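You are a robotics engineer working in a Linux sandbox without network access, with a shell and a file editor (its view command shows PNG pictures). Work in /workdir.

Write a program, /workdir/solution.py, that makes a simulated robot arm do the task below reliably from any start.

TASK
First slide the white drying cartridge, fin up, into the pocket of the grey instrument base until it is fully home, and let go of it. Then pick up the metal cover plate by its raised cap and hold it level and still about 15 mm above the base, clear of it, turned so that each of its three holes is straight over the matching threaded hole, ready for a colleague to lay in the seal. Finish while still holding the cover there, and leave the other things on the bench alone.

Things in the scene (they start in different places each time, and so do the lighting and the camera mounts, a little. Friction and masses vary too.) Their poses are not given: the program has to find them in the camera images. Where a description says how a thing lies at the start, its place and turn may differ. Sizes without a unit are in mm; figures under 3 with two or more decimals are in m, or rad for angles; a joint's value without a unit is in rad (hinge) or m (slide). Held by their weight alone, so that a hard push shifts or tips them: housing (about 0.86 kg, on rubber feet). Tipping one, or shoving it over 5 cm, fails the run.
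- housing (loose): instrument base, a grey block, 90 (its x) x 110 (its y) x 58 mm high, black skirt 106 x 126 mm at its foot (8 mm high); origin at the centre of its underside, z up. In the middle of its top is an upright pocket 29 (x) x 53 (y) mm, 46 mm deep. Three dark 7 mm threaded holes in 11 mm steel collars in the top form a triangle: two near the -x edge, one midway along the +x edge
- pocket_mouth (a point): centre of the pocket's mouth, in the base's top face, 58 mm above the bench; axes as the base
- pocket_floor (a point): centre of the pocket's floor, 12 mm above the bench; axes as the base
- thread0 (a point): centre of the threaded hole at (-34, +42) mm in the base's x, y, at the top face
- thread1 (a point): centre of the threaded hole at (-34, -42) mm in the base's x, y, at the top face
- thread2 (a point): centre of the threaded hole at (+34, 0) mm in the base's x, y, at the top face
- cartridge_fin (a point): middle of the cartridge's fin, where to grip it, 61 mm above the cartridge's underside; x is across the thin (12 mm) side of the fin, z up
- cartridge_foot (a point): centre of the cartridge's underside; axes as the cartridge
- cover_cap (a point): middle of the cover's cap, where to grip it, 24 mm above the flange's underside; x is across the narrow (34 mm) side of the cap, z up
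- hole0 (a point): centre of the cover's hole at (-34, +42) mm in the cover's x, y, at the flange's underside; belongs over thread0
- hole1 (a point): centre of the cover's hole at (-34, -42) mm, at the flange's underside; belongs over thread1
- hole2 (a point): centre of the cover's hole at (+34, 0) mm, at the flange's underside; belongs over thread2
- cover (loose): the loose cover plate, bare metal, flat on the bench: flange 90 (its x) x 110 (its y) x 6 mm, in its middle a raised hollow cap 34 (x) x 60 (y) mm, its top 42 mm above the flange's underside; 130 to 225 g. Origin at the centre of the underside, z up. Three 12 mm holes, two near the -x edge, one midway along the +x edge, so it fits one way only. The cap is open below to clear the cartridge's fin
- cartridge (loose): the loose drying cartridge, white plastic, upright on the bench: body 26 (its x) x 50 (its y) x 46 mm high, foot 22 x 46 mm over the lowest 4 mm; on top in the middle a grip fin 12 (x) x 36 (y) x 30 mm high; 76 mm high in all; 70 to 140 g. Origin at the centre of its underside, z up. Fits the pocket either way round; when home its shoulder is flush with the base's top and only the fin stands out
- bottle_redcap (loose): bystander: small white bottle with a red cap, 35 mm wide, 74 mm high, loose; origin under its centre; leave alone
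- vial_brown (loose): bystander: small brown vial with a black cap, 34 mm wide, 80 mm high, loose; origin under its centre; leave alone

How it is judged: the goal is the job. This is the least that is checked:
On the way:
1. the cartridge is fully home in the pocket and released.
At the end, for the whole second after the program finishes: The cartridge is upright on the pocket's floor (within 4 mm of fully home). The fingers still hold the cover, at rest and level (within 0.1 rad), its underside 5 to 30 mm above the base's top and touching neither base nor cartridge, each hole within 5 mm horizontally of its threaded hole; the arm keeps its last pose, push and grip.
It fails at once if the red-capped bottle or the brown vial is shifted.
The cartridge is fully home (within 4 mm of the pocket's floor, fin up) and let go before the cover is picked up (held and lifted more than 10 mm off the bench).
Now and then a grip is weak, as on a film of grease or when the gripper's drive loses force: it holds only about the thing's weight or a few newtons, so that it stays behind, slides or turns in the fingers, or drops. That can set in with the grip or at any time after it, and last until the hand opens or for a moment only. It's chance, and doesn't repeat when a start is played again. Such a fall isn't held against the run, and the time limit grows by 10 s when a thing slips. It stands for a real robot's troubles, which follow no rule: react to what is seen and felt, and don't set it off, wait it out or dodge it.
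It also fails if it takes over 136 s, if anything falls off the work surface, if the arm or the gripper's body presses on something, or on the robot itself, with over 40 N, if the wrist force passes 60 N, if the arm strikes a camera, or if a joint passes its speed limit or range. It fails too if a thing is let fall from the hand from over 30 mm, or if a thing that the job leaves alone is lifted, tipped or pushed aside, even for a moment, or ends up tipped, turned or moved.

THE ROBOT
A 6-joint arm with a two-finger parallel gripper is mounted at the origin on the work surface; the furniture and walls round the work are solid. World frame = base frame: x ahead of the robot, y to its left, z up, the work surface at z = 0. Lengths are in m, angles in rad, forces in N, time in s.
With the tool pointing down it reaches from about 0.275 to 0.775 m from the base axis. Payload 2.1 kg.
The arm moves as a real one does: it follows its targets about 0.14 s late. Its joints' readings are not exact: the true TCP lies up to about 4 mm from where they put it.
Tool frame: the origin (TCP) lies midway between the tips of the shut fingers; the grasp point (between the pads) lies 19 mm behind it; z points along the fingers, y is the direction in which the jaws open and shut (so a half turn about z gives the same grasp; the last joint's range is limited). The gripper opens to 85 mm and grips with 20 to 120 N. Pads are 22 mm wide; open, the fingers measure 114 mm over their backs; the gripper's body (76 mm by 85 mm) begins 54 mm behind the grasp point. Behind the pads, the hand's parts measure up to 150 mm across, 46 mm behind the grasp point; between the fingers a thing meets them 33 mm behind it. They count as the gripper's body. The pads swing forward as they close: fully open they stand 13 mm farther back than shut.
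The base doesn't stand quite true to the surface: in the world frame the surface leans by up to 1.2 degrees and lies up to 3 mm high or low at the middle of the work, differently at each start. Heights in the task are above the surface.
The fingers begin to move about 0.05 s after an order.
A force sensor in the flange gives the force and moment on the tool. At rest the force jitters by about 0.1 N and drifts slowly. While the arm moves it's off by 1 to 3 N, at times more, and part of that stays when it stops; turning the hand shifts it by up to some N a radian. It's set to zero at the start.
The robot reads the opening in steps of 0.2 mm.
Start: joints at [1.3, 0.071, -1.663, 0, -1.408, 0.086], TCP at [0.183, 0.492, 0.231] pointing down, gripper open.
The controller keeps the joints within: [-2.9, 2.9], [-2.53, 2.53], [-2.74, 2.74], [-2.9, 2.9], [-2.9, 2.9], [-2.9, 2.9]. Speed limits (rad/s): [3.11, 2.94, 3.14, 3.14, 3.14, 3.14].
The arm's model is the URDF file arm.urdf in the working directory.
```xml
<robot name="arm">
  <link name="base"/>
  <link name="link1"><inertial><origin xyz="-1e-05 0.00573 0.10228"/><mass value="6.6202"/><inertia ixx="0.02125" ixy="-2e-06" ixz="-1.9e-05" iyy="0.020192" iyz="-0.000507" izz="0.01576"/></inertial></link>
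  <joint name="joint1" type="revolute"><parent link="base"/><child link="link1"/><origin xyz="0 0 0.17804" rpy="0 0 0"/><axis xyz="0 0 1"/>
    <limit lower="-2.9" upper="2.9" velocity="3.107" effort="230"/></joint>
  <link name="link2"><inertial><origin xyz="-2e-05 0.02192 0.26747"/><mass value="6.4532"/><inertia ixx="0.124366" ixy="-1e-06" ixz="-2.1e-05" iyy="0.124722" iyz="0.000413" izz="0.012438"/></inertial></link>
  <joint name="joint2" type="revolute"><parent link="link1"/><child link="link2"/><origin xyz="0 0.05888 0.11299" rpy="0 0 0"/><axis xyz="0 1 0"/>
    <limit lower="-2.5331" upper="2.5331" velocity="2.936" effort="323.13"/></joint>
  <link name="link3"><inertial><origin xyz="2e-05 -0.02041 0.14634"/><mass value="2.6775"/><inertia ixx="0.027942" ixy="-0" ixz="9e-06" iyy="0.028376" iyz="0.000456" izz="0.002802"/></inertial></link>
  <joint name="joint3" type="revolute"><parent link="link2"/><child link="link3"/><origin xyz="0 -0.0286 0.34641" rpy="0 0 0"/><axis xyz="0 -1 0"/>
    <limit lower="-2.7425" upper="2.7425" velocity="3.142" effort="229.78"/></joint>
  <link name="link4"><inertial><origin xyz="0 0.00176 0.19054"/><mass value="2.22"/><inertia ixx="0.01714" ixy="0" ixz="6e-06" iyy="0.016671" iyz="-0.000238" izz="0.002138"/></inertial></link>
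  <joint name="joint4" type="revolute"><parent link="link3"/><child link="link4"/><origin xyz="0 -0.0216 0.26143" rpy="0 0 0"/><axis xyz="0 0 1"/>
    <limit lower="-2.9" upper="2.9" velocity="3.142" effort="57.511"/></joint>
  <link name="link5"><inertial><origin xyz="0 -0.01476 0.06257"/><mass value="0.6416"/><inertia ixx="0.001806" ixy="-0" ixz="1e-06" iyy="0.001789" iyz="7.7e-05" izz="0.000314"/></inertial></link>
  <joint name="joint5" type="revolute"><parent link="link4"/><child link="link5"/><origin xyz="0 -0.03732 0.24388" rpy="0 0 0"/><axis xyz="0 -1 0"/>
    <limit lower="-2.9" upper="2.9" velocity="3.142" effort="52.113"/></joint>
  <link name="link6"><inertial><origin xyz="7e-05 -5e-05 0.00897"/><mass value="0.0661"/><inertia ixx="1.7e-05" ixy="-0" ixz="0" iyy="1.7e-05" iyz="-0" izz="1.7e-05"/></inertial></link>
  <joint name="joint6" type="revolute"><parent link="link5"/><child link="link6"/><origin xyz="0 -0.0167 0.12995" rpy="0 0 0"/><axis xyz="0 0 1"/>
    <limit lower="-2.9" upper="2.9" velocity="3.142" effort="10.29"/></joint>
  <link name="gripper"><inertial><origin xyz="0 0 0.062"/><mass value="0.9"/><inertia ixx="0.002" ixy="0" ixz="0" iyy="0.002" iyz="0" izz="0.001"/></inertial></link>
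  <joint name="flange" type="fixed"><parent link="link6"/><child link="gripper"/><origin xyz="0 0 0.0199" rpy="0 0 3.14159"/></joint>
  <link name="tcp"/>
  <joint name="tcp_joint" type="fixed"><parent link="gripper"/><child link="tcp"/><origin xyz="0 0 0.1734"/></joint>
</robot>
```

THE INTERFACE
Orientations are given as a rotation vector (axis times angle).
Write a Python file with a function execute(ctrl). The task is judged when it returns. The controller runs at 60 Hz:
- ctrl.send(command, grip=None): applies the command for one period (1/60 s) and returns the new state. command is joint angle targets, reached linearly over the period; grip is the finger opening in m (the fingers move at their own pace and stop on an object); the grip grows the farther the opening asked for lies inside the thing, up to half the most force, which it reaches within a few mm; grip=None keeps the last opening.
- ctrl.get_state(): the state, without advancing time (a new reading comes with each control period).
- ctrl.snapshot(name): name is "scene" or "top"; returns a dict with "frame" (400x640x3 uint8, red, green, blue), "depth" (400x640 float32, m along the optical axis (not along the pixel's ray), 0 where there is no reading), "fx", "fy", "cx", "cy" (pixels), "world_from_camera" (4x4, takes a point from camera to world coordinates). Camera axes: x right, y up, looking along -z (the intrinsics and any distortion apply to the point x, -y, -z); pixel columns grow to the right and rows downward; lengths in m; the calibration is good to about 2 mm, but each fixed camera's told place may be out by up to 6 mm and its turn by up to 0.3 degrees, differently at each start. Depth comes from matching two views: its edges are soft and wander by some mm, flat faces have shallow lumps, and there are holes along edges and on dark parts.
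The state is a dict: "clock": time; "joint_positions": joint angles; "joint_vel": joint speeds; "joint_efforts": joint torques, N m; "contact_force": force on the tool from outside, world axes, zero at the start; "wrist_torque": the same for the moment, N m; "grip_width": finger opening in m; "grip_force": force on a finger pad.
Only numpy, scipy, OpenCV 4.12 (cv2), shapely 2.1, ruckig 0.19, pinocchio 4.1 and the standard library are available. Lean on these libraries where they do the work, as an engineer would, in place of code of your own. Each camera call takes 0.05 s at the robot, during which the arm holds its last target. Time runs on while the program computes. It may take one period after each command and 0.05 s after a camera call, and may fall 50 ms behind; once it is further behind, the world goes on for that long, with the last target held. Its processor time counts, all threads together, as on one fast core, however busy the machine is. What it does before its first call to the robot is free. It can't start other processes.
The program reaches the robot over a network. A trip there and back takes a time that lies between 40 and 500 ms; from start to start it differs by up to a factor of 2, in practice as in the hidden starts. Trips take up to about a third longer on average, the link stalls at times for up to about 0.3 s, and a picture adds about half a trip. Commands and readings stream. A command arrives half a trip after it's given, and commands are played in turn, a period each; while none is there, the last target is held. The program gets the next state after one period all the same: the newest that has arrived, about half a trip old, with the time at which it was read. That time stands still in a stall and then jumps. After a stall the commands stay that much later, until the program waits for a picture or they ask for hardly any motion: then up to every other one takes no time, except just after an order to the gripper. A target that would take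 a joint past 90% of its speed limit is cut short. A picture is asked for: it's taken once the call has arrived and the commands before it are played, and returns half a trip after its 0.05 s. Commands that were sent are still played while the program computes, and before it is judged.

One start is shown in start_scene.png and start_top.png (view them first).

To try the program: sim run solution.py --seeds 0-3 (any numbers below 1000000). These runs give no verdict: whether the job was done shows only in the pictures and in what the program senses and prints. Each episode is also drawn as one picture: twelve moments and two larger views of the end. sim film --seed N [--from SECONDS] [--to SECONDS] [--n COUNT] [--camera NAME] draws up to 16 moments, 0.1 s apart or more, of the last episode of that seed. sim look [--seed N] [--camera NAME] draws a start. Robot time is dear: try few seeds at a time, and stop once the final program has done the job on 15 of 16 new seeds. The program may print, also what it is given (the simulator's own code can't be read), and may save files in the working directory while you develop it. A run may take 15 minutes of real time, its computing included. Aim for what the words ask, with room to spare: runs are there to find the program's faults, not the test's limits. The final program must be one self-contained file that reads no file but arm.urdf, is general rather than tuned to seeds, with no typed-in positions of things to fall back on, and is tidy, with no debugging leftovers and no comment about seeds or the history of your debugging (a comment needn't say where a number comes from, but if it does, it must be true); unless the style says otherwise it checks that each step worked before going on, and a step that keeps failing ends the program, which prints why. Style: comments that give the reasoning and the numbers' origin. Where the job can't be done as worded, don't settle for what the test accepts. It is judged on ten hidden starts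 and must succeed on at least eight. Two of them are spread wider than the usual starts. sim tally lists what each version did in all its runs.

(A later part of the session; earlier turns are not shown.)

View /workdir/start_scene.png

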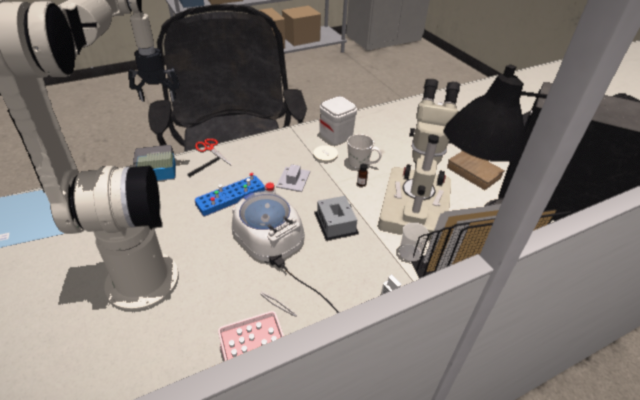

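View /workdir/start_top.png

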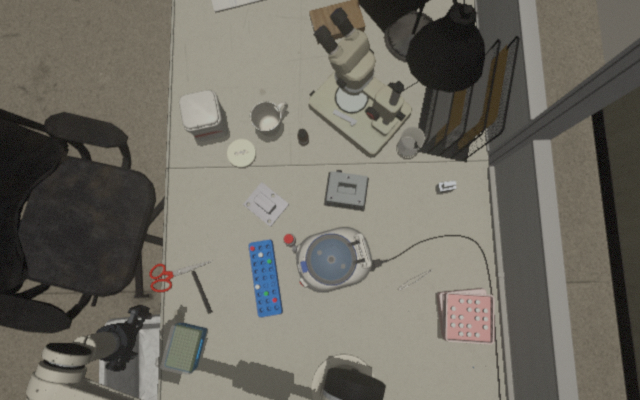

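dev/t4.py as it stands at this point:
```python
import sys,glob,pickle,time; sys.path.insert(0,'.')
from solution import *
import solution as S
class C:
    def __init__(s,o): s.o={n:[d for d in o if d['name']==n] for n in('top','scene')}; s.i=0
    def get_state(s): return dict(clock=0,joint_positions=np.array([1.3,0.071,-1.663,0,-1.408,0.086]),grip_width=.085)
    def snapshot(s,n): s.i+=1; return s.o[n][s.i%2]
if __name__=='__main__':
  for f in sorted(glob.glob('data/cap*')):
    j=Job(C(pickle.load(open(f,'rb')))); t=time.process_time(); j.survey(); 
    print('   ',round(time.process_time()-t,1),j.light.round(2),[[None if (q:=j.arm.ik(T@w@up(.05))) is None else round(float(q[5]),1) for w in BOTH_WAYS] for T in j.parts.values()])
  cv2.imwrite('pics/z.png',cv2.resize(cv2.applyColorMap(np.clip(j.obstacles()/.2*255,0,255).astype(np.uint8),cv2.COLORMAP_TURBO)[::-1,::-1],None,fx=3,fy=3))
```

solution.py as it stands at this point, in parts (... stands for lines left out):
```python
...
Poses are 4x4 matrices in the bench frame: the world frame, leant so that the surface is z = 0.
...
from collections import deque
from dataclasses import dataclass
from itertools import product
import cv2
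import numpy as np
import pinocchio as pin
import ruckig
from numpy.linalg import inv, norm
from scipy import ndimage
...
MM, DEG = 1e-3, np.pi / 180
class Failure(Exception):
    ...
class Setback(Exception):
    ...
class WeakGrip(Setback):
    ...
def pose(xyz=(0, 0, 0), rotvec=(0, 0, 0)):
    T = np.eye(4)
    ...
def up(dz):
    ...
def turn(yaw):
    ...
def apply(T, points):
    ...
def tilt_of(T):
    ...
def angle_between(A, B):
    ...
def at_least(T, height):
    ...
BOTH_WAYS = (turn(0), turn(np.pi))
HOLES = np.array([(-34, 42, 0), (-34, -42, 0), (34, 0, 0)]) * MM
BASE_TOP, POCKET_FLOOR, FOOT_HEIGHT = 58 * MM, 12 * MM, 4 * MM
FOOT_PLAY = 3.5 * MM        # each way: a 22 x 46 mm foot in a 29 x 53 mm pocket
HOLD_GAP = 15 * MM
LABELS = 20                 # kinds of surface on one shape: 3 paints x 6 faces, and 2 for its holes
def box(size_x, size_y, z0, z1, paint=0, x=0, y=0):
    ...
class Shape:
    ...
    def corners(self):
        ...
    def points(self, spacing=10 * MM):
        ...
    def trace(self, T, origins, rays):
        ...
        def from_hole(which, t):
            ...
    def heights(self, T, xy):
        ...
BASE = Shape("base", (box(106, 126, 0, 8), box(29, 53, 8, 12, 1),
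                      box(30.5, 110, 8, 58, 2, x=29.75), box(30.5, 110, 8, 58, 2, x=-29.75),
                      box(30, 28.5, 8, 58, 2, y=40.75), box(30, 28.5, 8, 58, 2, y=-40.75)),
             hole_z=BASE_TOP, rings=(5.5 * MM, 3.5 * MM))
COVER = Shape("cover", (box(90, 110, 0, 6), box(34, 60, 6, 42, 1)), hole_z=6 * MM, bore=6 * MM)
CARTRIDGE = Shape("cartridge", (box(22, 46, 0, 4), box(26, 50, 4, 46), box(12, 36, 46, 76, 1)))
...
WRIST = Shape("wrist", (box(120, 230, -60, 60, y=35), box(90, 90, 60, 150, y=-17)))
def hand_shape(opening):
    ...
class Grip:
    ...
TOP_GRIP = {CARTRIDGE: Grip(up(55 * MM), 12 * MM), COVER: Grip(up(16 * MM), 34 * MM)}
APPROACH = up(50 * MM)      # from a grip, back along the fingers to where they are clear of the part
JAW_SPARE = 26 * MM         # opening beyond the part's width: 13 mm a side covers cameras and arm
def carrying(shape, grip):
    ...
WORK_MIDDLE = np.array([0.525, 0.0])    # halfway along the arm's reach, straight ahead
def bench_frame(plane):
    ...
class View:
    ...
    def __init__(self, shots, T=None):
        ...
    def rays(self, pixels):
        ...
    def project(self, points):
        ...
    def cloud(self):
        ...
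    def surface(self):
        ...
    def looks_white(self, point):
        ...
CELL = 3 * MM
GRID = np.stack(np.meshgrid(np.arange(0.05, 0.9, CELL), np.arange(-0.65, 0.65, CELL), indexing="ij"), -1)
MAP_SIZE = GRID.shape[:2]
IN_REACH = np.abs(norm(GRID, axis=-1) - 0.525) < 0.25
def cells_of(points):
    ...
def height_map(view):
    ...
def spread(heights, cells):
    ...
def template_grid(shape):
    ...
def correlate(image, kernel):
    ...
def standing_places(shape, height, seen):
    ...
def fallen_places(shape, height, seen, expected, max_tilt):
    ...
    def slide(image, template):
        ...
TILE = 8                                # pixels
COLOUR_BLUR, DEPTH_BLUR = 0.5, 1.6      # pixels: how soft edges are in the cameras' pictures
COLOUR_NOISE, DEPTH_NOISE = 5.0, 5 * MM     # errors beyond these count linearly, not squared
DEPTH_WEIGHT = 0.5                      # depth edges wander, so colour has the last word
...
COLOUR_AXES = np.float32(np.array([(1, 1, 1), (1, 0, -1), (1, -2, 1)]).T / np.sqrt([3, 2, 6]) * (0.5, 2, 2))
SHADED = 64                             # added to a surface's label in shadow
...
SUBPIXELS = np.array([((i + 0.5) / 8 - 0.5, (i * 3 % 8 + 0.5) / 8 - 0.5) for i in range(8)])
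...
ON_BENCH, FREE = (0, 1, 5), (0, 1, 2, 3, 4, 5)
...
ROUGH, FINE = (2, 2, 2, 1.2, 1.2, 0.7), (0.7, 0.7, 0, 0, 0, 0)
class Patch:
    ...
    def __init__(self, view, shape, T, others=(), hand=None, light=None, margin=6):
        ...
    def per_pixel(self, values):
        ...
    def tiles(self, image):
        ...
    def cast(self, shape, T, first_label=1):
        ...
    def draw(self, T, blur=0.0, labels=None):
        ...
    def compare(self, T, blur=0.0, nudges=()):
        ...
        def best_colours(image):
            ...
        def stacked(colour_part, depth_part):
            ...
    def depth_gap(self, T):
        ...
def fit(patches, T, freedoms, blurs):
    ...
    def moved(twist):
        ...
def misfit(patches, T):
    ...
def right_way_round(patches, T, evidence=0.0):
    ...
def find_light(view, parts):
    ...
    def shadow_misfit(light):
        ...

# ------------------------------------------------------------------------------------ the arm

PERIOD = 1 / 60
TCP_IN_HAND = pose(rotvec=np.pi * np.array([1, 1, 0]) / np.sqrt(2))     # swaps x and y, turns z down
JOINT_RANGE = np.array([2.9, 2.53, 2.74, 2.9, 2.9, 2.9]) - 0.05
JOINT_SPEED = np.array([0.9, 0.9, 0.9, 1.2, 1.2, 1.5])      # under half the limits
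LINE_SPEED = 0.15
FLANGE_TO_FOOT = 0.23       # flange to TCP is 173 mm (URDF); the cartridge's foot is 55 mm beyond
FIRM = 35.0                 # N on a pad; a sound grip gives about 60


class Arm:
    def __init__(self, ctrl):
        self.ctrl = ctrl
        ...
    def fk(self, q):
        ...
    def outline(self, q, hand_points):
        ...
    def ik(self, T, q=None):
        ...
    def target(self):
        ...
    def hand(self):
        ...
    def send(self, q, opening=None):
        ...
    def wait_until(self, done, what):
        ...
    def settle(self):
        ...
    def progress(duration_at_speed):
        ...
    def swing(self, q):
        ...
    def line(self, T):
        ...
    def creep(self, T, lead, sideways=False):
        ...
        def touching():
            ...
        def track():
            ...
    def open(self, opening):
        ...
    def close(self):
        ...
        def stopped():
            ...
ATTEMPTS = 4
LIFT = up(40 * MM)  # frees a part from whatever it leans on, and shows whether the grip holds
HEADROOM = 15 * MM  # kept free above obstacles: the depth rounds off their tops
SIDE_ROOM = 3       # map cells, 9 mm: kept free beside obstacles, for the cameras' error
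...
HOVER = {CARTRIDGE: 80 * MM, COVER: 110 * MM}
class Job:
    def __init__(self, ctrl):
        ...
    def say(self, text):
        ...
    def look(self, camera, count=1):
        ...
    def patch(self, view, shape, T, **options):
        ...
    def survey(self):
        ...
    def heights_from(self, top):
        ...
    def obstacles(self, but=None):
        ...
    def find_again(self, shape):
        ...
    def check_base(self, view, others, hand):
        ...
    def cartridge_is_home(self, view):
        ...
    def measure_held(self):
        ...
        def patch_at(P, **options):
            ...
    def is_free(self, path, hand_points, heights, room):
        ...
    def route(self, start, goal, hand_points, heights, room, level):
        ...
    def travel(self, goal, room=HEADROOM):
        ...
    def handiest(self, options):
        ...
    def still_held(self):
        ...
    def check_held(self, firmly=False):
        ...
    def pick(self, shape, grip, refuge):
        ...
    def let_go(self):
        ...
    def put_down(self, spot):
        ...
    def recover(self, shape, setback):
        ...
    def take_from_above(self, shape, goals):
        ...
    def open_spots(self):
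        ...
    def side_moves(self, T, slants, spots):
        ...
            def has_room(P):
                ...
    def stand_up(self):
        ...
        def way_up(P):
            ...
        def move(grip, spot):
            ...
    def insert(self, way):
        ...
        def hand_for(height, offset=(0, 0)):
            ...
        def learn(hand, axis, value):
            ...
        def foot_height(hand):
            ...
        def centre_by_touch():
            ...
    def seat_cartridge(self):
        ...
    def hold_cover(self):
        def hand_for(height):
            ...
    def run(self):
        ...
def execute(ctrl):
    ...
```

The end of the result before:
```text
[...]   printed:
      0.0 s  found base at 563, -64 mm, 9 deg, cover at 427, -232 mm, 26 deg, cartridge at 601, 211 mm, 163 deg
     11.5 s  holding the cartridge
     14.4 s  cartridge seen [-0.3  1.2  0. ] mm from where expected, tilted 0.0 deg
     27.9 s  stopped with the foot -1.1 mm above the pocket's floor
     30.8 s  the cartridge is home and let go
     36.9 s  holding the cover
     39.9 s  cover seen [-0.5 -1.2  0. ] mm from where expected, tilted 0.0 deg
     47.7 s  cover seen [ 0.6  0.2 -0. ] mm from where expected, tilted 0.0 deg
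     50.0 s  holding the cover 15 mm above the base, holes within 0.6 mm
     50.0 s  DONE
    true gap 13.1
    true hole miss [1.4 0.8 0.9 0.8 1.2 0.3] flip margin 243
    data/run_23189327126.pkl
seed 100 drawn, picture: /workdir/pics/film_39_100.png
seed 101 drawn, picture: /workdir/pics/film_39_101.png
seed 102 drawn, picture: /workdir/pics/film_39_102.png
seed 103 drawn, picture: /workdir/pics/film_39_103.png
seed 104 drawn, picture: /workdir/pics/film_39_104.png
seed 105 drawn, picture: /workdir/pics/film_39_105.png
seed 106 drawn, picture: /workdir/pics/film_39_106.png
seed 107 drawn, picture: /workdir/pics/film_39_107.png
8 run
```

```bash
cd /workdir; python - <<'E'
import pickle,numpy as np
np.set_printoptions(precision=1,suppress=True)
for f,a,b in(('23129032678',38,42.2),('23195536676',42.5,46),('23155905309',9,14)):
    print(f); L=[s for q,g,s in pickle.load(open(f'data/run_{f}.pkl','rb'))['log'] if a<s['clock']<b]
    for s in L[::14]: print('  %.2f'%s['clock'],s['contact_force'],round(s['grip_force']),round(s['grip_width']*1e3,1))
import glob
for f in sorted(glob.glob('data/run_23*')):
    L=[s for q,g,s in pickle.load(open(f,'rb'))['log']]; F=np.array([np.linalg.norm(s['contact_force']) for s in L]); t=np.array([s['clock'] for s in L]); o=[]
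    while F.max()>8: i=F.argmax(); o.append((round(float(t[i]),1),round(F[i]))); F[abs(t-t[i])<1.5]=0
    print(f,sorted(o))
E
```

```bash
cd /workdir; sed -n '535,1200p' solution.py
```

```text
23129032678
  38.09 [-0.1 -0.1 -0.1] 0 60.0
  38.37 [ 0.2 -0.   0.3] 0 60.0
  38.60 [-0.  -0.2  0.4] 0 60.0
  38.68 [-0.3  0.5  0.5] 0 60.0
  38.96 [ 0.   0.1 -0. ] 0 60.0
  39.25 [-0.2 -0.1  0.3] 0 60.0
  39.48 [-0.2 -0.1  0.5] 0 60.0
  39.67 [-0.4  0.2  0.5] 0 60.0
  39.88 [-0.2  0.2  0.6] 0 60.0
  40.23 [-1.1 -0.   9.1] 62 33.0
  40.43 [0.2 0.  1.2] 13 33.9
  40.67 [0.1 0.  1.6] 13 33.9
  40.85 [ 0.3 -0.2  1.7] 13 33.9
  41.16 [ 0.4 -0.3 -0. ] 12 33.9
  41.33 [-0.7 -0.1 -1.7] 10 33.9
  41.60 [0.1 0.1 0.1] 0 17.2
  41.79 [-0.3 -0.2 -0.2] 0 0.0
  41.98 [ 0.  -0.  -0.1] 0 0.0
23195536676
  42.51 [-2.5 -0.4  0.3] 0 60.0
  42.75 [-1.5 -0.   0.1] 0 60.0
  43.01 [-1.4  0.1  1.2] 0 60.0
  43.20 [-1.8  0.3  0.1] 0 60.0
  43.47 [-2.2 -0.2  0.3] 0 60.0
  43.60 [-2.  -0.   0.3] 0 60.0
  43.96 [-2.1  0.2  0.4] 0 60.0
  44.17 [-1.9  0.2  0.2] 0 59.5
  44.42 [-2.3  0.7  9.1] 63 33.2
  44.65 [-1.4  0.   0.8] 6 33.9
  44.89 [-1.5  0.   0.7] 4 33.9
  45.10 [-1.5  0.3 -0.3] 4 33.9
  45.33 [-2.2  0.1 -0.8] 4 33.9
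  45.54 [-1.9  0.1  0.4] 0 26.8
  45.83 [-1.8 -0.  -0.1] 0 0.0
23155905309
  9.01 [-4.5  0.4  0.7] 0 38.0
  9.19 [-4.3 -0.4  0.3] 0 38.0
  9.43 [-4.2 -0.2  0.7] 0 38.0
  9.71 [-4.3 -0.5  0.6] 0 38.0
  9.93 [-4.3 -0.5  0.5] 0 21.1
  10.13 [-4.2  0.   0.6] 63 10.8
  10.38 [-4.2 -0.   0.7] 63 10.8
  10.64 [-4.6 -0.2  0. ] 7 11.9
  10.86 [-4.4 -0.2 -1. ] 5 11.9
  11.09 [-4.4 -0.6 -1. ] 64 10.8
  11.35 [-4.2 -0.1 -0.8] 64 10.8
  11.55 [-4.4  0.3 -1.2] 64 10.8
  11.81 [-4.2  0.3 -1.2] 64 10.8
  12.01 [-4.5  0.5 -1. ] 64 10.8
  12.27 [-3.9  0.2 -1.5] 64 10.8
  12.51 [-4.5  0.1 -0.7] 64 10.8
  12.71 [-4.3  0.2 -1. ] 64 10.8
  12.87 [-4.1  0.2 -0.9] 64 10.8
  13.14 [-4.8 -2.4 -1.1] 64 10.8
  13.44 [-3.7  0.5 -1. ] 65 10.8
  13.65 [-3.   1.9  0.5] 65 10.8
  13.89 [-4.6  1.8 -0.9] 65 10.8
data/run_23098774080.pkl [(9.7, 10), (28.5, 24), (36.5, 12), (54.6, 29)]
data/run_23101813853.pkl [(9.9, 9), (11.6, 18), (14.4, 8), (15.9, 10), (19.0, 8), (20.5, 9), (23.1, 8), (25.6, 9), (27.4, 9), (30.2, 8), (32.4, 25), (33.9, 8), (35.4, 9), (38.2, 11), (40.7, 13), (42.6, 8), (44.6, 10), (48.5, 9), (50.2, 8), (51.7, 8), (53.2, 9), (57.8, 9), (60.5, 34), (62.5, 9)]
data/run_23111128085.pkl [(11.3, 17), (22.3, 20), (26.5, 11), (42.0, 29), (47.6, 9), (50.1, 40), (53.6, 9), (69.1, 40), (71.9, 8)]
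data/run_23129032678.pkl [(10.4, 17), (31.4, 24), (40.1, 39), (59.7, 39)]
data/run_23155905309.pkl [(10.0, 10), (28.5, 25), (36.0, 13), (53.3, 29)]
data/run_23174637126.pkl [(11.4, 19), (31.6, 26), (40.0, 11), (59.9, 34)]
data/run_23189327126.pkl [(27.8, 22), (35.3, 16), (52.7, 29)]
data/run_23195536676.pkl [(19.6, 19), (36.6, 21), (44.4, 42), (59.7, 12), (61.5, 17), (63.3, 11), (65.1, 14), (66.6, 11), (68.9, 11), (70.8, 11), (73.0, 11), (76.1, 11), (78.6, 33), (81.3, 13)]
```

```text
        self.state = ctrl.get_state()
        self.q = self.q_start = np.array(self.state["joint_positions"])
        self.opening = self.state["grip_width"]     # as last ordered
        self.wrenches = deque(maxlen=4)

    def fk(self, q):
        pin.framesForwardKinematics(self.model, self.data, q)
        return inv(self.bench) @ self.data.oMf[self.tcp].homogeneous @ inv(TCP_IN_HAND)

    def outline(self, q, hand_points):
        """Points on the wrist and the given points in the hand's frame, for joint angles q."""
        hand = self.fk(q)
        wrist = inv(self.bench) @ self.data.oMi[self.model.getJointId("joint5")].homogeneous
        return np.r_[apply(hand, hand_points), apply(wrist, self.wrist_points)]

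    def ik(self, T, q=None):
        """Joint angles for a hand pose, near q or else in the start's posture; None if there are none."""
        goal = pin.SE3(self.bench @ T @ TCP_IN_HAND)
        if q is None:
            q = np.r_[np.arctan2(T[1, 3], T[0, 3]), self.q_start[1:]]
            q[5] += pin.log3(self.fk(q)[:3, :3].T @ T[:3, :3]) @ (0, 0, -1)
        for _ in range(50):
            J = pin.computeFrameJacobian(self.model, self.data, q, self.tcp)
            pin.framesForwardKinematics(self.model, self.data, q)
            error = pin.log(self.data.oMf[self.tcp].actInv(goal)).vector
            if norm(error) < 1e-6:
                q = (q + np.pi) % (2 * np.pi) - np.pi
                # The elbow and wrist must stay bent as at the start, well away from being straight.
                return q if (np.abs(q) < JOINT_RANGE).all() and q[2] < -0.3 and q[4] < -0.25 else None
            step = np.linalg.solve(J.T @ J + 1e-6 * np.eye(6), J.T @ error)
            q = q + step / max(1, np.abs(step).max() / 0.3)
        return None

    @property
    def target(self):
        return self.fk(self.q)

    @property
    def hand(self):
        return self.fk(self.state["joint_positions"])

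    def send(self, q, opening=None):
        if q is None:
            raise Failure("a pose on the way is out of the arm's reach")
        self.q, self.opening = q, self.opening if opening is None else opening
        self.state = self.ctrl.send(q, opening)
        self.wrenches.append(np.r_[self.state["contact_force"], self.state["wrist_torque"]])

    def wait_until(self, done, what):
        """Hold still until done() has been true for four periods. Link and lag take 1.2 s at worst."""
        streak = 0
        for _ in range(round(4 / PERIOD)):
            self.send(self.q)
            streak = streak + 1 if done() else 0
            if streak == 4:
                return
        raise Failure(f"waited in vain for {what}")

    def settle(self):
        self.wait_until(lambda: np.abs(self.state["joint_positions"] - self.q).max() < 0.003
                        and np.abs(self.state["joint_vel"]).max() < 0.006, "the arm to reach its target")

    @staticmethod
    def progress(duration_at_speed):
        """Smooth fractions from 0 to 1, one a period, for a move that would take this long at full speed."""
        length = max(round(duration_at_speed, 3), 1e-3)     # ruckig fails on a few odd lengths, but not on these
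        request, trajectory = ruckig.InputParameter(1), ruckig.Trajectory(1)
        request.current_position, request.target_position = [0], [length]
        # Full speed comes within 0.5 s, which keeps a held part's acceleration under a fifth of g.
        request.max_velocity, request.max_acceleration, request.max_jerk = [1], [3], [18]
        ruckig.Ruckig(1).calculate(request, trajectory)
        times = np.arange(PERIOD, trajectory.duration + PERIOD, PERIOD)
        return [trajectory.at_time(min(t, trajectory.duration))[0][0] / length for t in times]

    def swing(self, q):
        q0 = self.q
        for s in self.progress((np.abs(q - q0) / JOINT_SPEED).max()):
            self.send(q0 + s * (q - q0))

    def line(self, T):
        T0 = self.target
        shift, rotation = T[:3, 3] - T0[:3, 3], pin.log3(T0[:3, :3].T @ T[:3, :3])
        for s in self.progress(max(norm(shift) / LINE_SPEED, norm(rotation) / 0.4)):
            self.send(self.ik(pose(s * shift) @ T0 @ pose(rotvec=s * rotation), self.q))

    def creep(self, T, lead, sideways=False):
        """Shift the hand towards T until something is felt; the hand's pose there, or None if nothing is.

        Readings come up to 0.8 s after a command, too late for a force threshold alone. But the
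        servos yield like a spring (11 N/mm, measured pressing down), so a target that never runs
        more than `lead` ahead of the latest reading caps the force, whatever the link does.
        """
        self.settle()
        T0, rest = self.target, np.mean(self.wrenches, axis=0)
        length = norm(T[:3, 3] - T0[:3, 3])
        direction = (T[:3, 3] - T0[:3, 3]) / max(length, 1e-9)
        sent = reached = 0.0

        def touching():
            change = np.mean(self.wrenches, axis=0) - rest
            # The force reading wanders by some N in motion. The moment is far quieter, so it
            # can feel a wall well before the base (8 N of weight) would slide.
            return norm(change[3:5]) / FLANGE_TO_FOOT > 1.5 if sideways else norm(change[:3]) > 5

        def track():
            nonlocal reached
            reached = max(reached, (self.hand[:3, 3] - T0[:3, 3]) @ direction)
            return reached

        for _ in range(round((4 + 2 * length / lead) / PERIOD)):
            if touching():
                self.send(self.ik(pose(track() * direction) @ T0, self.q))
                for _ in range(round(0.6 / PERIOD)):        # the commands under way still push on
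                    self.send(self.q)
                    track()
                return pose(reached * direction) @ T0
            if track() > length - 0.3 * MM:
                return None
            sent = min(length, reached + lead, sent + 2 * lead * PERIOD)
            self.send(self.ik(pose(sent * direction) @ T0, self.q))
        return None

    def open(self, opening):
        self.send(self.q, opening)
        self.wait_until(lambda: abs(self.state["grip_width"] - opening) < 2 * MM, "the fingers to open")

    def close(self):
        self.send(self.q, 0.0)
        widths = deque(maxlen=10)

        def stopped():
            widths.append(self.state["grip_width"])
            return (self.state["grip_force"] > 2 or widths[-1] < 2 * MM) and np.ptp(widths) < 0.5 * MM

        self.wait_until(stopped, "the fingers to close")


# ------------------------------------------------------------------------------------ the job

ATTEMPTS = 4
LIFT = up(40 * MM)  # frees a part from whatever it leans on, and shows whether the grip holds
HEADROOM = 15 * MM  # kept free above obstacles: the depth rounds off their tops
SIDE_ROOM = 3       # map cells, 9 mm: kept free beside obstacles, for the cameras' error
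# Undersides' heights for carrying and for measuring over the base. They clear the base's top and the
# seated fin (88 mm) by about as much as a part can slide down in the fingers without dropping.
HOVER = {CARTRIDGE: 80 * MM, COVER: 110 * MM}


class Job:
    def __init__(self, ctrl):
        self.ctrl, self.arm = ctrl, Arm(ctrl)
        self.cameras = {}       # corrected camera poses
        self.parts = {}         # where each part that is not in the hand lies
        self.spots = {}         # where each part lay at the start: known to be clear of other things
        self.evidence = {}      # how sure it is which way round each part lies
        self.light = None
        self.clutter = None     # height map of all that is not one of the parts
        self.held = None        # the part in the hand ...
        self.grip = None        # ... and how it is held
        self.refuge = None      # ... and where it could be put down

    def say(self, text):
        print(f"{self.arm.state['clock']:5.1f} s  {text}")

    # ---- seeing

    def look(self, camera, count=1):
        return View([self.ctrl.snapshot(camera) for _ in range(count)], self.cameras.get(camera))

    def patch(self, view, shape, T, **options):
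        others = [(other, P) for other, P in self.parts.items()
                  if other is not shape and norm(P[:2, 3] - T[:2, 3]) < 0.15]
        return Patch(view, shape, T, others, light=self.light, **options)

    def survey(self):
        """Find the surface and the three parts, and bring the two cameras into agreement."""
        top, scene = self.look("top", 2), self.look("scene")
        planes = [view.surface() for view in (top, scene)]
        for view, plane in zip((top, scene), planes):
            view.T = inv(bench_frame(plane)) @ view.T
        # The surface is known to lie within 3 mm of z = 0, which is better than the cameras know it.
        self.arm.bench = bench_frame(np.mean(planes, axis=0) * (1, 1, 1 / 3))

        height, seen = height_map(top)
        rough = {}
        for shape in (BASE, COVER, CARTRIDGE):
            places = (T for T in standing_places(shape, height, seen)
                      if shape is not CARTRIDGE or top.looks_white(apply(T, (0, 0, 76 * MM))))
            T = next(places, None)
            if T is None:
                raise Failure(f"the {shape.name} is not to be seen on the bench")
            rough[shape] = fit([Patch(top, shape, T)], T, ON_BENCH, ROUGH[3:])
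        self.light = find_light(top, rough)
        for shape, T in rough.items():
            patches = [Patch(top, shape, T, light=self.light)]
            self.parts[shape] = right_way_round(patches, fit(patches, T, ON_BENCH, FINE))[0]

        # The cameras err independently, so the base most likely lies midway between their two answers.
        base = self.parts[BASE]
        for blurs in (ROUGH + ROUGH, FINE):
            base = fit([Patch(scene, BASE, base, light=self.light)], base, ON_BENCH, blurs)
        half = pose((base[:3, 3] - self.parts[BASE][:3, 3]) / 2)
        if norm(half[:3, 3]) > 15 * MM or angle_between(base, self.parts[BASE]) > 3 * DEG:
            raise Failure("the two cameras disagree about the base")
        self.cameras = {"top": half @ top.T, "scene": inv(half) @ scene.T}
        self.parts = {shape: half @ T for shape, T in self.parts.items()}
        top.T, scene.T = self.cameras["top"], self.cameras["scene"]
        for shape, T in self.parts.items():
            patches = [self.patch(view, shape, T) for view in (top, scene)]
            self.parts[shape], self.evidence[shape] = right_way_round(patches, fit(patches, T, ON_BENCH, FINE[3:]))
        self.spots = dict(self.parts)

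        self.clutter = self.heights_from(top)[0]
        for shape, T in self.parts.items():
            self.clutter[spread(np.isfinite(shape.heights(T, GRID)), 4)] = 0
        self.say("found " + ", ".join(
            f"{shape.name} at {T[0, 3] / MM:.0f}, {T[1, 3] / MM:.0f} mm, {np.arctan2(T[1, 0], T[0, 0]) / DEG:.0f} deg"
            for shape, T in self.parts.items()))

    def heights_from(self, top):
        """A height map without the depth's noise on bare bench and without the parked arm."""
        height, seen = height_map(top)
        height = cv2.medianBlur(height, 3)
        parked = self.arm.fk(self.arm.q_start)[:2, 3]
        along = np.clip(GRID @ parked / (parked @ parked), 0, 1)
        from_arm = norm(GRID - along[..., None] * parked, axis=-1)
        height[(height < 8 * MM) | (from_arm < 0.12) | (from_arm < 0.25) & (height > 0.15)] = 0
        return height, seen

    def obstacles(self, but=None):
        return np.max([self.clutter] + [s.heights(T, GRID) for s, T in self.parts.items() if s is not but], axis=0)

    def find_again(self, shape):
        """Find a part that was dropped or put down, in whatever pose."""
        self.parts.pop(shape, None)
        self.travel(self.arm.fk(self.arm.q_start), room=0.1)     # the lost part may lie anywhere below
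        self.arm.settle()
        views = top, scene = self.look("top", 2), self.look("scene")
        if shape is CARTRIDGE:
            cover = self.parts[COVER]       # the cartridge may have fallen against it
            self.parts[COVER] = fit([self.patch(top, COVER, cover)], cover, ON_BENCH, FINE)
            if self.cartridge_is_home(scene):
                return
        # The cover is too flat to come to rest on its edge.
        places = fallen_places(shape, *self.heights_from(top), self.obstacles(), (45 if shape is COVER else 90) * DEG)
        patches = [self.patch(view, shape, places[0], margin=10) for view in views]
        quick = Patch(top, shape, places[0], patches[0].others, margin=10)      # no shadows, for speed
        T = min((fit([quick], P, FREE, ROUGH[2:]) for P in places), key=lambda P: misfit(patches, P))
        patches = [self.patch(view, shape, T) for view in views]
        T, self.evidence[shape] = right_way_round(patches, fit(patches, T, FREE, ROUGH[3:] + FINE))
        if tilt_of(T) < 6 * DEG:        # then it stands level, and on the bench if it is that low
            height = T[2, 3] if T[2, 3] > 5 * MM else 0
            T = fit(patches, pose((*T[:2, 3], height), (0, 0, np.arctan2(T[1, 0], T[0, 0]))), ON_BENCH, FINE)
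        if abs(patches[0].depth_gap(T)) > 10 * MM:
            raise Failure(f"cannot make out how the {shape.name} lies")
        self.parts[shape] = T
        self.say(f"{shape.name} found again at {np.rint(T[:3, 3] / MM)} mm, tilted {tilt_of(T) / DEG:.0f} deg")

    def check_base(self, view, others, hand):
        """Follow the base if it has been nudged by more than the fit's own scatter."""
        old = self.parts[BASE]
        new = fit([Patch(view, BASE, old, others, hand, self.light)], old, ON_BENCH, ROUGH[3:] + FINE[2:])
        if norm(new[:3, 3] - old[:3, 3]) > 1.5 * MM or angle_between(new, old) > 1.2 * DEG:
            self.say(f"the base has moved by {norm(new[:3, 3] - old[:3, 3]) / MM:.1f} mm")
            self.parts[BASE] = new

    def cartridge_is_home(self, view):
        hand = hand_shape(self.arm.state["grip_width"]), self.arm.hand
        self.check_base(view, [(CARTRIDGE, self.parts[BASE] @ up(POCKET_FLOOR))], hand)
        home = self.parts[BASE] @ up(POCKET_FLOOR)
        patch = self.patch(view, CARTRIDGE, home, hand=hand)
        # From this slanting view its 1.5 mm of sideways play looks like as much height.
        proud = fit([patch], home, (2,), ROUGH[3:] + FINE)[2, 3] - POCKET_FLOOR
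        if abs(proud) > 3 * MM or abs(patch.depth_gap(home)) > 8 * MM:
            return False
        self.parts[CARTRIDGE] = home
        return True

    def measure_held(self):
        """Measure the held part against the base, and correct the grip to what is seen.

        The correction takes up the camera's and the arm's errors along with the true offset in
        the hand. The pads fix the part's yaw and roll; it can only slide and pitch between them.
        """
        self.arm.settle()
        self.check_held()
        view, shape, hand = self.look("scene"), self.held, self.arm.hand
        expected = T = hand @ inv(self.grip.hand)
< truncated lines 289-348 >
...= self.arm
        points = carrying(self.held, self.grip) if self.held else hand_shape(arm.opening).points()
        route = self.route(arm.target, goal, points, spread(self.obstacles(), SIDE_ROOM), room, level=bool(self.held))
        if route is None:
            raise Failure("there is no free way to the next pose")
        arm.line(route[0])
        arm.swing(route[1])
        if self.held:       # do not come down on a part that has dropped on the way
            arm.settle()
            self.check_held()
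        arm.line(goal)

    def handiest(self, options):
        """Of (result, hand poses to visit in turn), the results that can be reached, least joint travel first."""
        paths = [(result, [self.arm.q] + [self.arm.ik(T) for T in poses]) for result, poses in options]
        paths = [(result, path) for result, path in paths if all(q is not None for q in path)]
        return [result for result, path in
                sorted(paths, key=lambda p: (np.abs(np.diff(p[1], axis=0)) / JOINT_SPEED).sum())]

    # ---- gripping

    def still_held(self):
        return abs(self.arm.state["grip_width"] - self.grip.width) < 4 * MM

    def check_held(self, firmly=False):
        if not self.still_held():
            raise Setback(f"the {self.held.name} is not between the fingers")
        if firmly and self.arm.state["grip_force"] < FIRM:
            raise WeakGrip(f"the grip on the {self.held.name} is weak")

    def pick(self, shape, grip, refuge):
        """Grip a part and lift it clear of where it lay."""
        arm, T = self.arm, self.parts[shape]
        hand, opening = T @ grip.hand, grip.width + JAW_SPARE
        arm.send(arm.q, opening)
        self.travel(hand @ APPROACH)
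        if tilt_of(T) > DEG:        # a fallen part's pose is less sure, and leaves the fingertips less room
            arm.line(hand @ up(8 * MM))
            touched = arm.creep(hand, lead=3 * MM)
            if touched is not None:
                hand = touched @ up(4 * MM)     # the pads swing forward as they close
        arm.line(hand)
        arm.settle()
        arm.close()
        self.held, self.grip, self.refuge = shape, Grip(inv(T) @ arm.target, grip.width), refuge
        if self.still_held() and arm.state["grip_force"] < FIRM:
            self.say("the grip is weak; gripping anew")
            arm.open(opening)
            arm.close()
        del self.parts[shape]
        self.check_held()
        arm.line(LIFT @ arm.target)
        arm.settle()
        self.check_held(firmly=True)
        self.say(f"holding the {shape.name}")

    def let_go(self):
        """Open the hand and draw it back along the fingers."""
        self.arm.open(self.grip.width + JAW_SPARE)
        self.held = None
        self.arm.line(self.arm.target @ APPROACH)

    def put_down(self, spot):
        """Stand the held part on a spot by touch, allowing for its having slid down in the fingers."""
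        hand = spot @ self.grip.hand
        above = up(20 * MM) @ hand
        if norm((self.arm.target - hand)[:2, 3]) > 5 * MM or angle_between(self.arm.target, hand) > 5 * DEG:
            self.travel(above)
        elif self.arm.target[2, 3] > above[2, 3]:
            self.arm.line(above)
        self.arm.creep(up(-4 * MM) @ hand, lead=3 * MM)
        self.check_held()
        self.parts[self.held] = spot
        self.let_go()

    def recover(self, shape, setback):
        """Get back to an empty hand and a known pose of the part."""
        if self.held:
            try:
                self.check_held()
                spots = [self.refuge @ way for way in BOTH_WAYS]
                self.put_down(min(spots, key=lambda spot: angle_between(spot @ self.grip.hand, self.arm.target)))
                if isinstance(setback, WeakGrip):       # it has not shifted, so it stands where it was put
                    return
            except Setback:
                # It has dropped out or lies askew against the fingers; opening frees it either way.
                self.let_go()
        self.find_again(shape)

    def take_from_above(self, shape, goals):
        """Pick a part by its fin or cap and bring it to the handiest of the goal poses, which is returned."""
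        T, top_grip = self.parts[shape], TOP_GRIP[shape]
        grips = [Grip(top_grip.hand @ way, top_grip.width) for way in BOTH_WAYS]
        choices = self.handiest(((grip, goal), [T @ grip.hand, goal @ grip.hand]) for grip in grips for goal in goals)
        if not choices:
            raise Failure(f"the {shape.name} is out of reach")
        grip, goal = choices[0]
        self.pick(shape, grip, refuge=self.spots[shape])
        self.travel(goal @ self.grip.hand)
        return goal

    def open_spots(self):
        """The three places within easy reach that are farthest from everything on the bench."""
        room = ndimage.distance_transform_edt(self.obstacles(but=CARTRIDGE) <= 0)
        room *= (np.abs(norm(GRID, axis=-1) - WORK_MIDDLE[0]) < 0.1) & (norm(GRID - WORK_MIDDLE, axis=-1) < 0.33)
        for _ in range(3):
            xy = GRID[np.unravel_index(room.argmax(), MAP_SIZE)]
            yield pose((*xy, 0))
            room[norm(GRID - xy, axis=-1) < 0.1] = 0

    def side_moves(self, T, slants, spots):
        """The (grip, spot) pairs by which the cartridge, lying at T, can be moved without touching anything.

        The slant is the angle between the fingers and the cartridge's own axis.
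        """
        arm, others = self.arm, spread(self.obstacles(but=CARTRIDGE), 2)
        everything = spread(np.maximum(others, CARTRIDGE.heights(T, GRID)), 1)
        # The jaws close along whichever of its x and y lies level, on the body or else on the fin:
        # (that axis, height of the TCP on the cartridge, width between the pads).
        holds = [(1, 28, 50), (1, 60, 36)] if abs(T[2, 0]) > abs(T[2, 1]) else [(0, 28, 26), (0, 60, 12)]
        for slant, (axis, z, width), side, way in product(slants, holds, (1, -1), BOTH_WAYS):
            grip = Grip(up(z * MM) @ turn(axis * np.pi / 2) @ pose(rotvec=(side * slant * DEG, 0, 0)) @ way, width * MM)
            hand, open_hand = T @ grip.hand, hand_shape(grip.width + JAW_SPARE).points()

            def has_room(P):
                return self.is_free([arm.ik(P), arm.ik(P @ APPROACH)], open_hand, others, 2 * MM)

            if tilt_of(hand) > 60 * DEG or not has_room(hand) or not self.route(
                    arm.target, hand @ APPROACH, open_hand, everything, HEADROOM, level=False):
                continue
            for spot in self.handiest((spot, [hand, spot @ grip.hand]) for spot in spots):
                if has_room(spot @ grip.hand) and self.route(LIFT @ hand, LIFT @ spot @ grip.hand, carrying(
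                        CARTRIDGE, grip), spread(others, 1), HEADROOM, level=True):
                    yield grip, spot

    def stand_up(self):
        """Stand a toppled cartridge on its foot: grip it with the hand slanting, and set it down slanting back."""
        T = self.parts[CARTRIDGE]
        spots = [spot @ turn(a) for spot in self.open_spots() for a in np.arange(0, 360, 45) * DEG]

        def way_up(P):
            return next(self.side_moves(P, (45, 55, 35, 65), spots), None)

        def move(grip, spot):
            self.pick(CARTRIDGE, grip, refuge=spot)
            self.put_down(spot)

        plan = way_up(T)
        if plan is None:        # no room to slant the hand here: first lay it in the open, gripped from straight above
            axis = np.abs(T[2, :2]).argmax()
            side = np.sign(T[2, axis])
            lying = up((13 * MM, 25 * MM)[axis]) @ pose(rotvec=np.array([(0, -90, 0), (90, 0, 0)][axis]) * side * DEG)
            for grip, spot in self.side_moves(T, (90,), [spot @ lying @ up(-38 * MM) for spot in spots]):
                plan = way_up(spot)
                if plan:
                    move(grip, spot)
                    break
            else:
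                raise Failure("the cartridge lies where the hand has no room to stand it up")
        move(*plan)

    # ---- the two steps

    def insert(self, way):
        """Lower the held cartridge to the pocket's floor."""
        arm = self.arm

        def hand_for(height, offset=(0, 0)):
            return self.parts[BASE] @ way @ pose((*offset, height)) @ self.grip.hand

        def learn(hand, axis, value):
            """A touch shows one coordinate of the cartridge in the base exactly."""
            part = inv(self.parts[BASE] @ way) @ hand @ inv(self.grip.hand)
            self.grip = Grip(pose(np.eye(3)[axis] * (part[axis, 3] - value)) @ self.grip.hand, self.grip.width)

        def foot_height(hand):
            return (hand @ inv(self.grip.hand))[2, 3]

        def centre_by_touch():
            """With the foot halfway into the mouth, feel for one wall each in x and y."""
            height = BASE_TOP - FOOT_HEIGHT / 2
            for axis in (0, 1):
                arm.line(hand_for(height))
                wall = arm.creep(hand_for(height, np.eye(2)[axis] * (2 * FOOT_PLAY + MM)), 1.5 * MM, sideways=True)
                if wall is None:
                    return False
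                learn(wall, axis, FOOT_PLAY)
            arm.line(hand_for(height))
            return True

        # Should the picture mislead by more than the foot's play, these places are tried in turn.
        offsets = deque(np.array([(0, 4), (0, -4), (4, 0), (-4, 0)]) * MM)
        arm.line(hand_for(BASE_TOP + 6 * MM))        # a slide of more than that shows in the picture
        for _ in range(6):
            here = inv(self.parts[BASE] @ way) @ arm.target @ inv(self.grip.hand)
            touched = arm.creep(hand_for(BASE_TOP - 2 * FOOT_HEIGHT, here[:2, 3]), lead=2.5 * MM)
            self.check_held()
            if touched is None:
                break
            above_rim = foot_height(touched) - BASE_TOP
            self.say(f"touched with the foot {above_rim / MM:.1f} mm above the rim")
            for axis in (0, 1):
                learn(touched, axis, 0)
            if above_rim < -FOOT_HEIGHT / 2:        # the foot is in, and the body's edge rests on the rim
                learn(touched, 2, BASE_TOP - FOOT_HEIGHT)
                if centre_by_touch():
                    continue
                arm.line(hand_for(BASE_TOP - FOOT_HEIGHT / 2))
                self.grip = Grip(up(-FOOT_HEIGHT) @ self.grip.hand, self.grip.width)     # it was the foot after all
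            else:
                learn(touched, 2, BASE_TOP)
            arm.line(hand_for(BASE_TOP + 10 * MM))
            self.measure_held()     # the height is now exact, and the picture's meaning hangs on it
            if abs(above_rim) < 1.5 * MM:
                offsets.rotate(-1)
                arm.line(hand_for(BASE_TOP + 4 * MM, offsets[-1]))
            else:
                arm.line(hand_for(BASE_TOP + 4 * MM))
        else:
            arm.line(hand_for(HOVER[CARTRIDGE]))
            raise Setback("the cartridge will not enter the pocket")

        # Between rim and floor there is nothing to land on, so the pace can be quicker.
        for height, lead in ((POCKET_FLOOR + 9 * MM, 5 * MM), (POCKET_FLOOR - 5 * MM, 2.5 * MM)):
            touched = arm.creep(up(height - foot_height(arm.target)) @ arm.target, lead)
            if touched is not None:
                break
        self.check_held()
        short = foot_height(arm.target) - POCKET_FLOOR
        self.say(f"stopped with the foot {short / MM:.1f} mm above the pocket's floor")
        if short > 10 * MM:
            arm.line(up(HOVER[CARTRIDGE] - foot_height(arm.target)) @ arm.target)
            raise Setback("the cartridge jams in the pocket")

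    def seat_cartridge(self):
        if tilt_of(self.parts[CARTRIDGE]) > 55 * DEG:
            self.stand_up()
            self.find_again(CARTRIDGE)
        T, base = self.parts[CARTRIDGE], self.parts[BASE]
        if norm((T - base @ up(POCKET_FLOOR))[:3, 3]) < 4 * MM:       # it has dropped home by itself
            return
        goal = self.take_from_above(CARTRIDGE, [base @ way @ up(HOVER[CARTRIDGE]) for way in BOTH_WAYS])
        self.measure_held()
        self.insert(min(BOTH_WAYS, key=lambda way: angle_between(base @ way, goal)))
        self.let_go()
        self.arm.line(up(30 * MM) @ self.arm.target)        # out of the scene camera's line of sight
        self.arm.settle()
        if not self.cartridge_is_home(self.look("scene")):
            raise Setback("the cartridge is not seen to be home")
        self.say("the cartridge is home and let go")

    def hold_cover(self):
        def hand_for(height):
            return self.parts[BASE] @ up(height) @ self.grip.hand

        self.take_from_above(COVER, [self.parts[BASE] @ up(HOVER[COVER])])
        self.measure_held()
        if angle_between(self.arm.target, hand_for(0)) > 90 * DEG:      # it has proved to be the other way round
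            self.travel(hand_for(HOVER[COVER]))
            self.measure_held()
        self.arm.line(hand_for(96 * MM))        # 8 mm above the fin, which has yet to enter the cap
        self.refuge = self.parts[BASE] @ up(BASE_TOP)
        for _ in range(3):
            if self.arm.creep(hand_for(BASE_TOP + HOLD_GAP), lead=3.5 * MM) is not None:
                self.arm.line(hand_for(HOVER[COVER]))
                self.refuge = self.spots[COVER]
                raise Setback("the cover touches something on its way down")
            T = self.measure_held()
            self.arm.settle()       # for readings newer than the picture
            self.check_held(firmly=True)
            seen = inv(self.parts[BASE]) @ T
            miss = norm((apply(seen, HOLES) - HOLES)[:, :2], axis=1).max()
            gap = seen[2, 3] - BASE_TOP
            # Half of what the task allows; any less would be chasing the pictures' scatter.
            if miss < 2.5 * MM and abs(gap - HOLD_GAP) < 3 * MM and tilt_of(seen) < 1.5 * DEG:
                self.say(f"holding the cover {gap / MM:.0f} mm above the base, holes within {miss / MM:.1f} mm")
                return
            self.arm.line(hand_for(max(seen[2, 3], BASE_TOP + HOLD_GAP) + MM))
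        raise Setback("the cover will not stay over the threaded holes")

    def run(self):
        self.survey()
        for shape, step in ((CARTRIDGE, self.seat_cartridge), (COVER, self.hold_cover)):
            setback = None
            for attempt in range(1, ATTEMPTS + 1):
                try:
                    if setback:
                        self.recover(shape, setback)
                    step()
                    break
                except Setback as error:
                    setback = error
                    self.say(f"attempt {attempt}: {setback}")
            else:
                raise Failure(f"{ATTEMPTS} attempts with the {shape.name} have failed")


def execute(ctrl):
    job = Job(ctrl)
    try:
        job.run()
    except Failure as failure:
        job.say(f"stopped: {failure}")
```

```bash
cd /workdir; python - <<'E'
s=open('solution.py').read()
def rep(a,b,n=1):
    global s
    assert s.count(a)==n,a
    s=s.replace(a,b)
a=s.index("    def close(self):"); b=s.index("# ------------------------------------------------------------------------------------ the job")
s=s[:a]+'''    def close(self, width):
        """Grip something of about this width with full force.

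        The pads swing forward as they close. Shut at their own pace they knock a part against the
        bench with up to 40 N, so they are led in slowly.
        """
        for opening in np.arange(self.opening, width - 6 * MM, -CLOSING_SPEED * PERIOD):
            self.send(self.q, opening)
        self.send(self.q, 0.0)
        last_move = self.state

        def stopped():      # timed by the readings' own clock, which stands still when the link stalls
            nonlocal last_move
            if abs(self.state["grip_width"] - last_move["grip_width"]) > 0.5 * MM:
                last_move = self.state
            arrived = self.state["grip_force"] > 2 or self.state["grip_width"] < width + 2 * MM
            return arrived and self.state["clock"] - last_move["clock"] > 0.2

        self.wait_until(stopped, "the fingers to close")


'''+s[b:]
rep("arm.close()","arm.close(grip.width)",2)
rep("LINE_SPEED = 0.15\n","LINE_SPEED, CLOSING_SPEED = 0.15, 0.04\n")
rep("self.state = ctrl.get_state()","self.state = dict(ctrl.get_state())")
rep("self.state = self.ctrl.send(q, opening)","self.state = dict(self.ctrl.send(q, opening))")
open('solution.py','w').write(s)
E
cat > dev/t13.py <<'E'
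import sys; sys.path.insert(0,'dev')
from t4 import *
import io,contextlib,copy
from multiprocessing import Pool
def one(f):
    e=pickle.load(open(f,'rb'))
    if isinstance(e,dict): o=[dict(x[1],name=x[0]) for x in e['shots'][:3]]; o.append(o[2])
    else: o=e
    with contextlib.redirect_stdout(io.StringIO()):
        j=Job(C(o)); j.survey(); top=j.look('top',2); h,seen=height_map(top); out=[]
        g=standing_places(CARTRIDGE,h,seen)
        for T in g:
            u,v=np.rint(top.project(apply(T,(0,0,.076)))).astype(int); c=top.colour[v-1:v+2,u-1:u+2].mean((0,1))
            out.append('%.0f%%(%.2f,%.2f)'%(g.gi_frame.f_locals['misfit'].min()*100,c.min()/c.max(),c.mean()/np.median(top.colour)))
        err=[]
        for d in ((.011,0),(-.011,0),(0,.011),(0,-.011)):
            o2=[dict(x,world_from_camera=pose((*d,0))@x['world_from_camera']) if x['name']=='scene' else x for x in o]
            k=Job(C(o2))
            try: k.survey(); err.append(round(norm((k.parts[BASE]-j.parts[BASE])[:2,3]-np.array(d)/2)*1e3,1))
            except Failure: err.append('F')
    return ' '.join(out[:4]).ljust(70)+str([round(j.evidence[s]) for s in(BASE,COVER)])+' '+' '.join(map(str,err))
if __name__=='__main__': print('\n'.join(Pool(4).map(one,sorted(glob.glob('data/cap*'))+sorted(glob.glob('data/run_23*')))))
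E
OMP_NUM_THREADS=1 python dev/t13.py
```

```text
3%(0.91,1.58) 17%(0.21,0.78) 23%(0.80,0.24)                           [115, 111] 0.0 0.0 0.0 0.0
4%(0.89,1.61) 15%(0.24,0.78) 17%(0.88,0.25)                           [91, 304] 0.0 0.0 0.0 0.0
8%(0.80,1.41) 13%(0.77,0.26) 20%(0.19,0.75) 24%(0.84,1.26)            [83, 251] 0.0 0.0 0.0 0.0
3%(0.88,1.58) 19%(0.90,1.24) 23%(0.89,0.26) 24%(0.24,0.77)            [123, 180] 0.0 0.0 0.0 0.0
10%(0.86,1.45) 21%(0.83,0.22) 22%(0.21,0.74)                          [112, 336] 0.0 0.0 0.0 0.0
8%(0.97,1.57) 22%(0.84,0.25)                                          [80, 511] 0.0 0.0 0.0 0.0
8%(0.90,1.58) 16%(0.32,0.86) 19%(0.81,0.48) 24%(0.92,1.45)            [91, 356] 0.0 0.0 0.0 0.1
4%(0.85,1.52) 15%(0.74,0.46) 19%(0.31,0.86) 20%(0.90,1.32)            [67, 246] 0.0 0.0 0.0 0.0
13%(0.88,1.59) 20%(0.23,0.78) 20%(0.79,0.26) 23%(0.89,1.25)           [110, 216] 0.0 0.0 0.0 0.0
7%(0.98,1.58) 19%(0.38,0.98) 21%(0.82,0.58)                           [87, 275] 0.0 0.0 0.0 0.0
7%(0.82,1.51) 11%(0.70,0.49) 14%(0.26,0.88) 24%(0.81,1.43)            [122, 136] 0.0 0.0 0.0 0.0
5%(0.97,1.58) 17%(0.84,0.27) 23%(0.25,0.84)                           [85, 314] 0.0 0.0 0.0 0.0
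7%(0.85,1.57) 16%(0.81,0.25) 24%(0.22,0.79)                           [77, 211] 0.0 0.0 0.0 0.0
8%(0.97,1.57) 18%(0.80,0.42) 19%(0.87,1.30) 21%(0.31,0.88)            [71, 155] 0.0 0.0 0.1 0.1
10%(0.86,1.49) 18%(0.86,0.34) 19%(0.23,0.80)                          [52, 80] 0.0 0.0 0.0 0.0
6%(0.95,1.53) 14%(0.35,0.93) 16%(0.82,0.55)                           [90, 206] 0.0 0.0 0.0 0.0
5%(0.97,1.56) 16%(0.23,0.80) 19%(0.83,0.41) 21%(0.91,1.49)            [87, 335] 0.0 0.0 0.0 0.0
9%(0.89,1.45) 16%(0.76,0.57) 17%(0.34,0.93) 21%(0.84,1.45)            [83, 219] 0.0 0.0 0.0 0.0
7%(0.99,1.56) 15%(0.25,0.84) 16%(0.83,0.38) 25%(0.91,1.51)            [106, 201] 0.0 0.0 0.0 0.0
6%(0.89,1.65) 12%(0.31,0.85) 17%(0.81,0.43) 21%(0.93,1.24)            [105, 418] 0.0 0.0 0.0 0.0
7%(0.90,1.58) 20%(0.88,0.25) 25%(0.91,1.19)                           [112, 195] 0.0 0.0 0.0 0.0
15%(0.22,0.69) 17%(0.88,1.55) 21%(0.86,0.29) 22%(0.92,0.95)           [79, 119] 0.0 0.0 0.0 0.0
7%(0.96,1.64) 11%(0.81,0.25) 23%(0.96,1.64) 23%(0.23,0.84)            [79, 524] 0.0 0.0 0.0 0.0
12%(0.96,1.57) 20%(0.88,0.26) 24%(0.91,1.39) 24%(0.23,0.81)           [137, 131] 0.0 0.0 0.0 0.0
```

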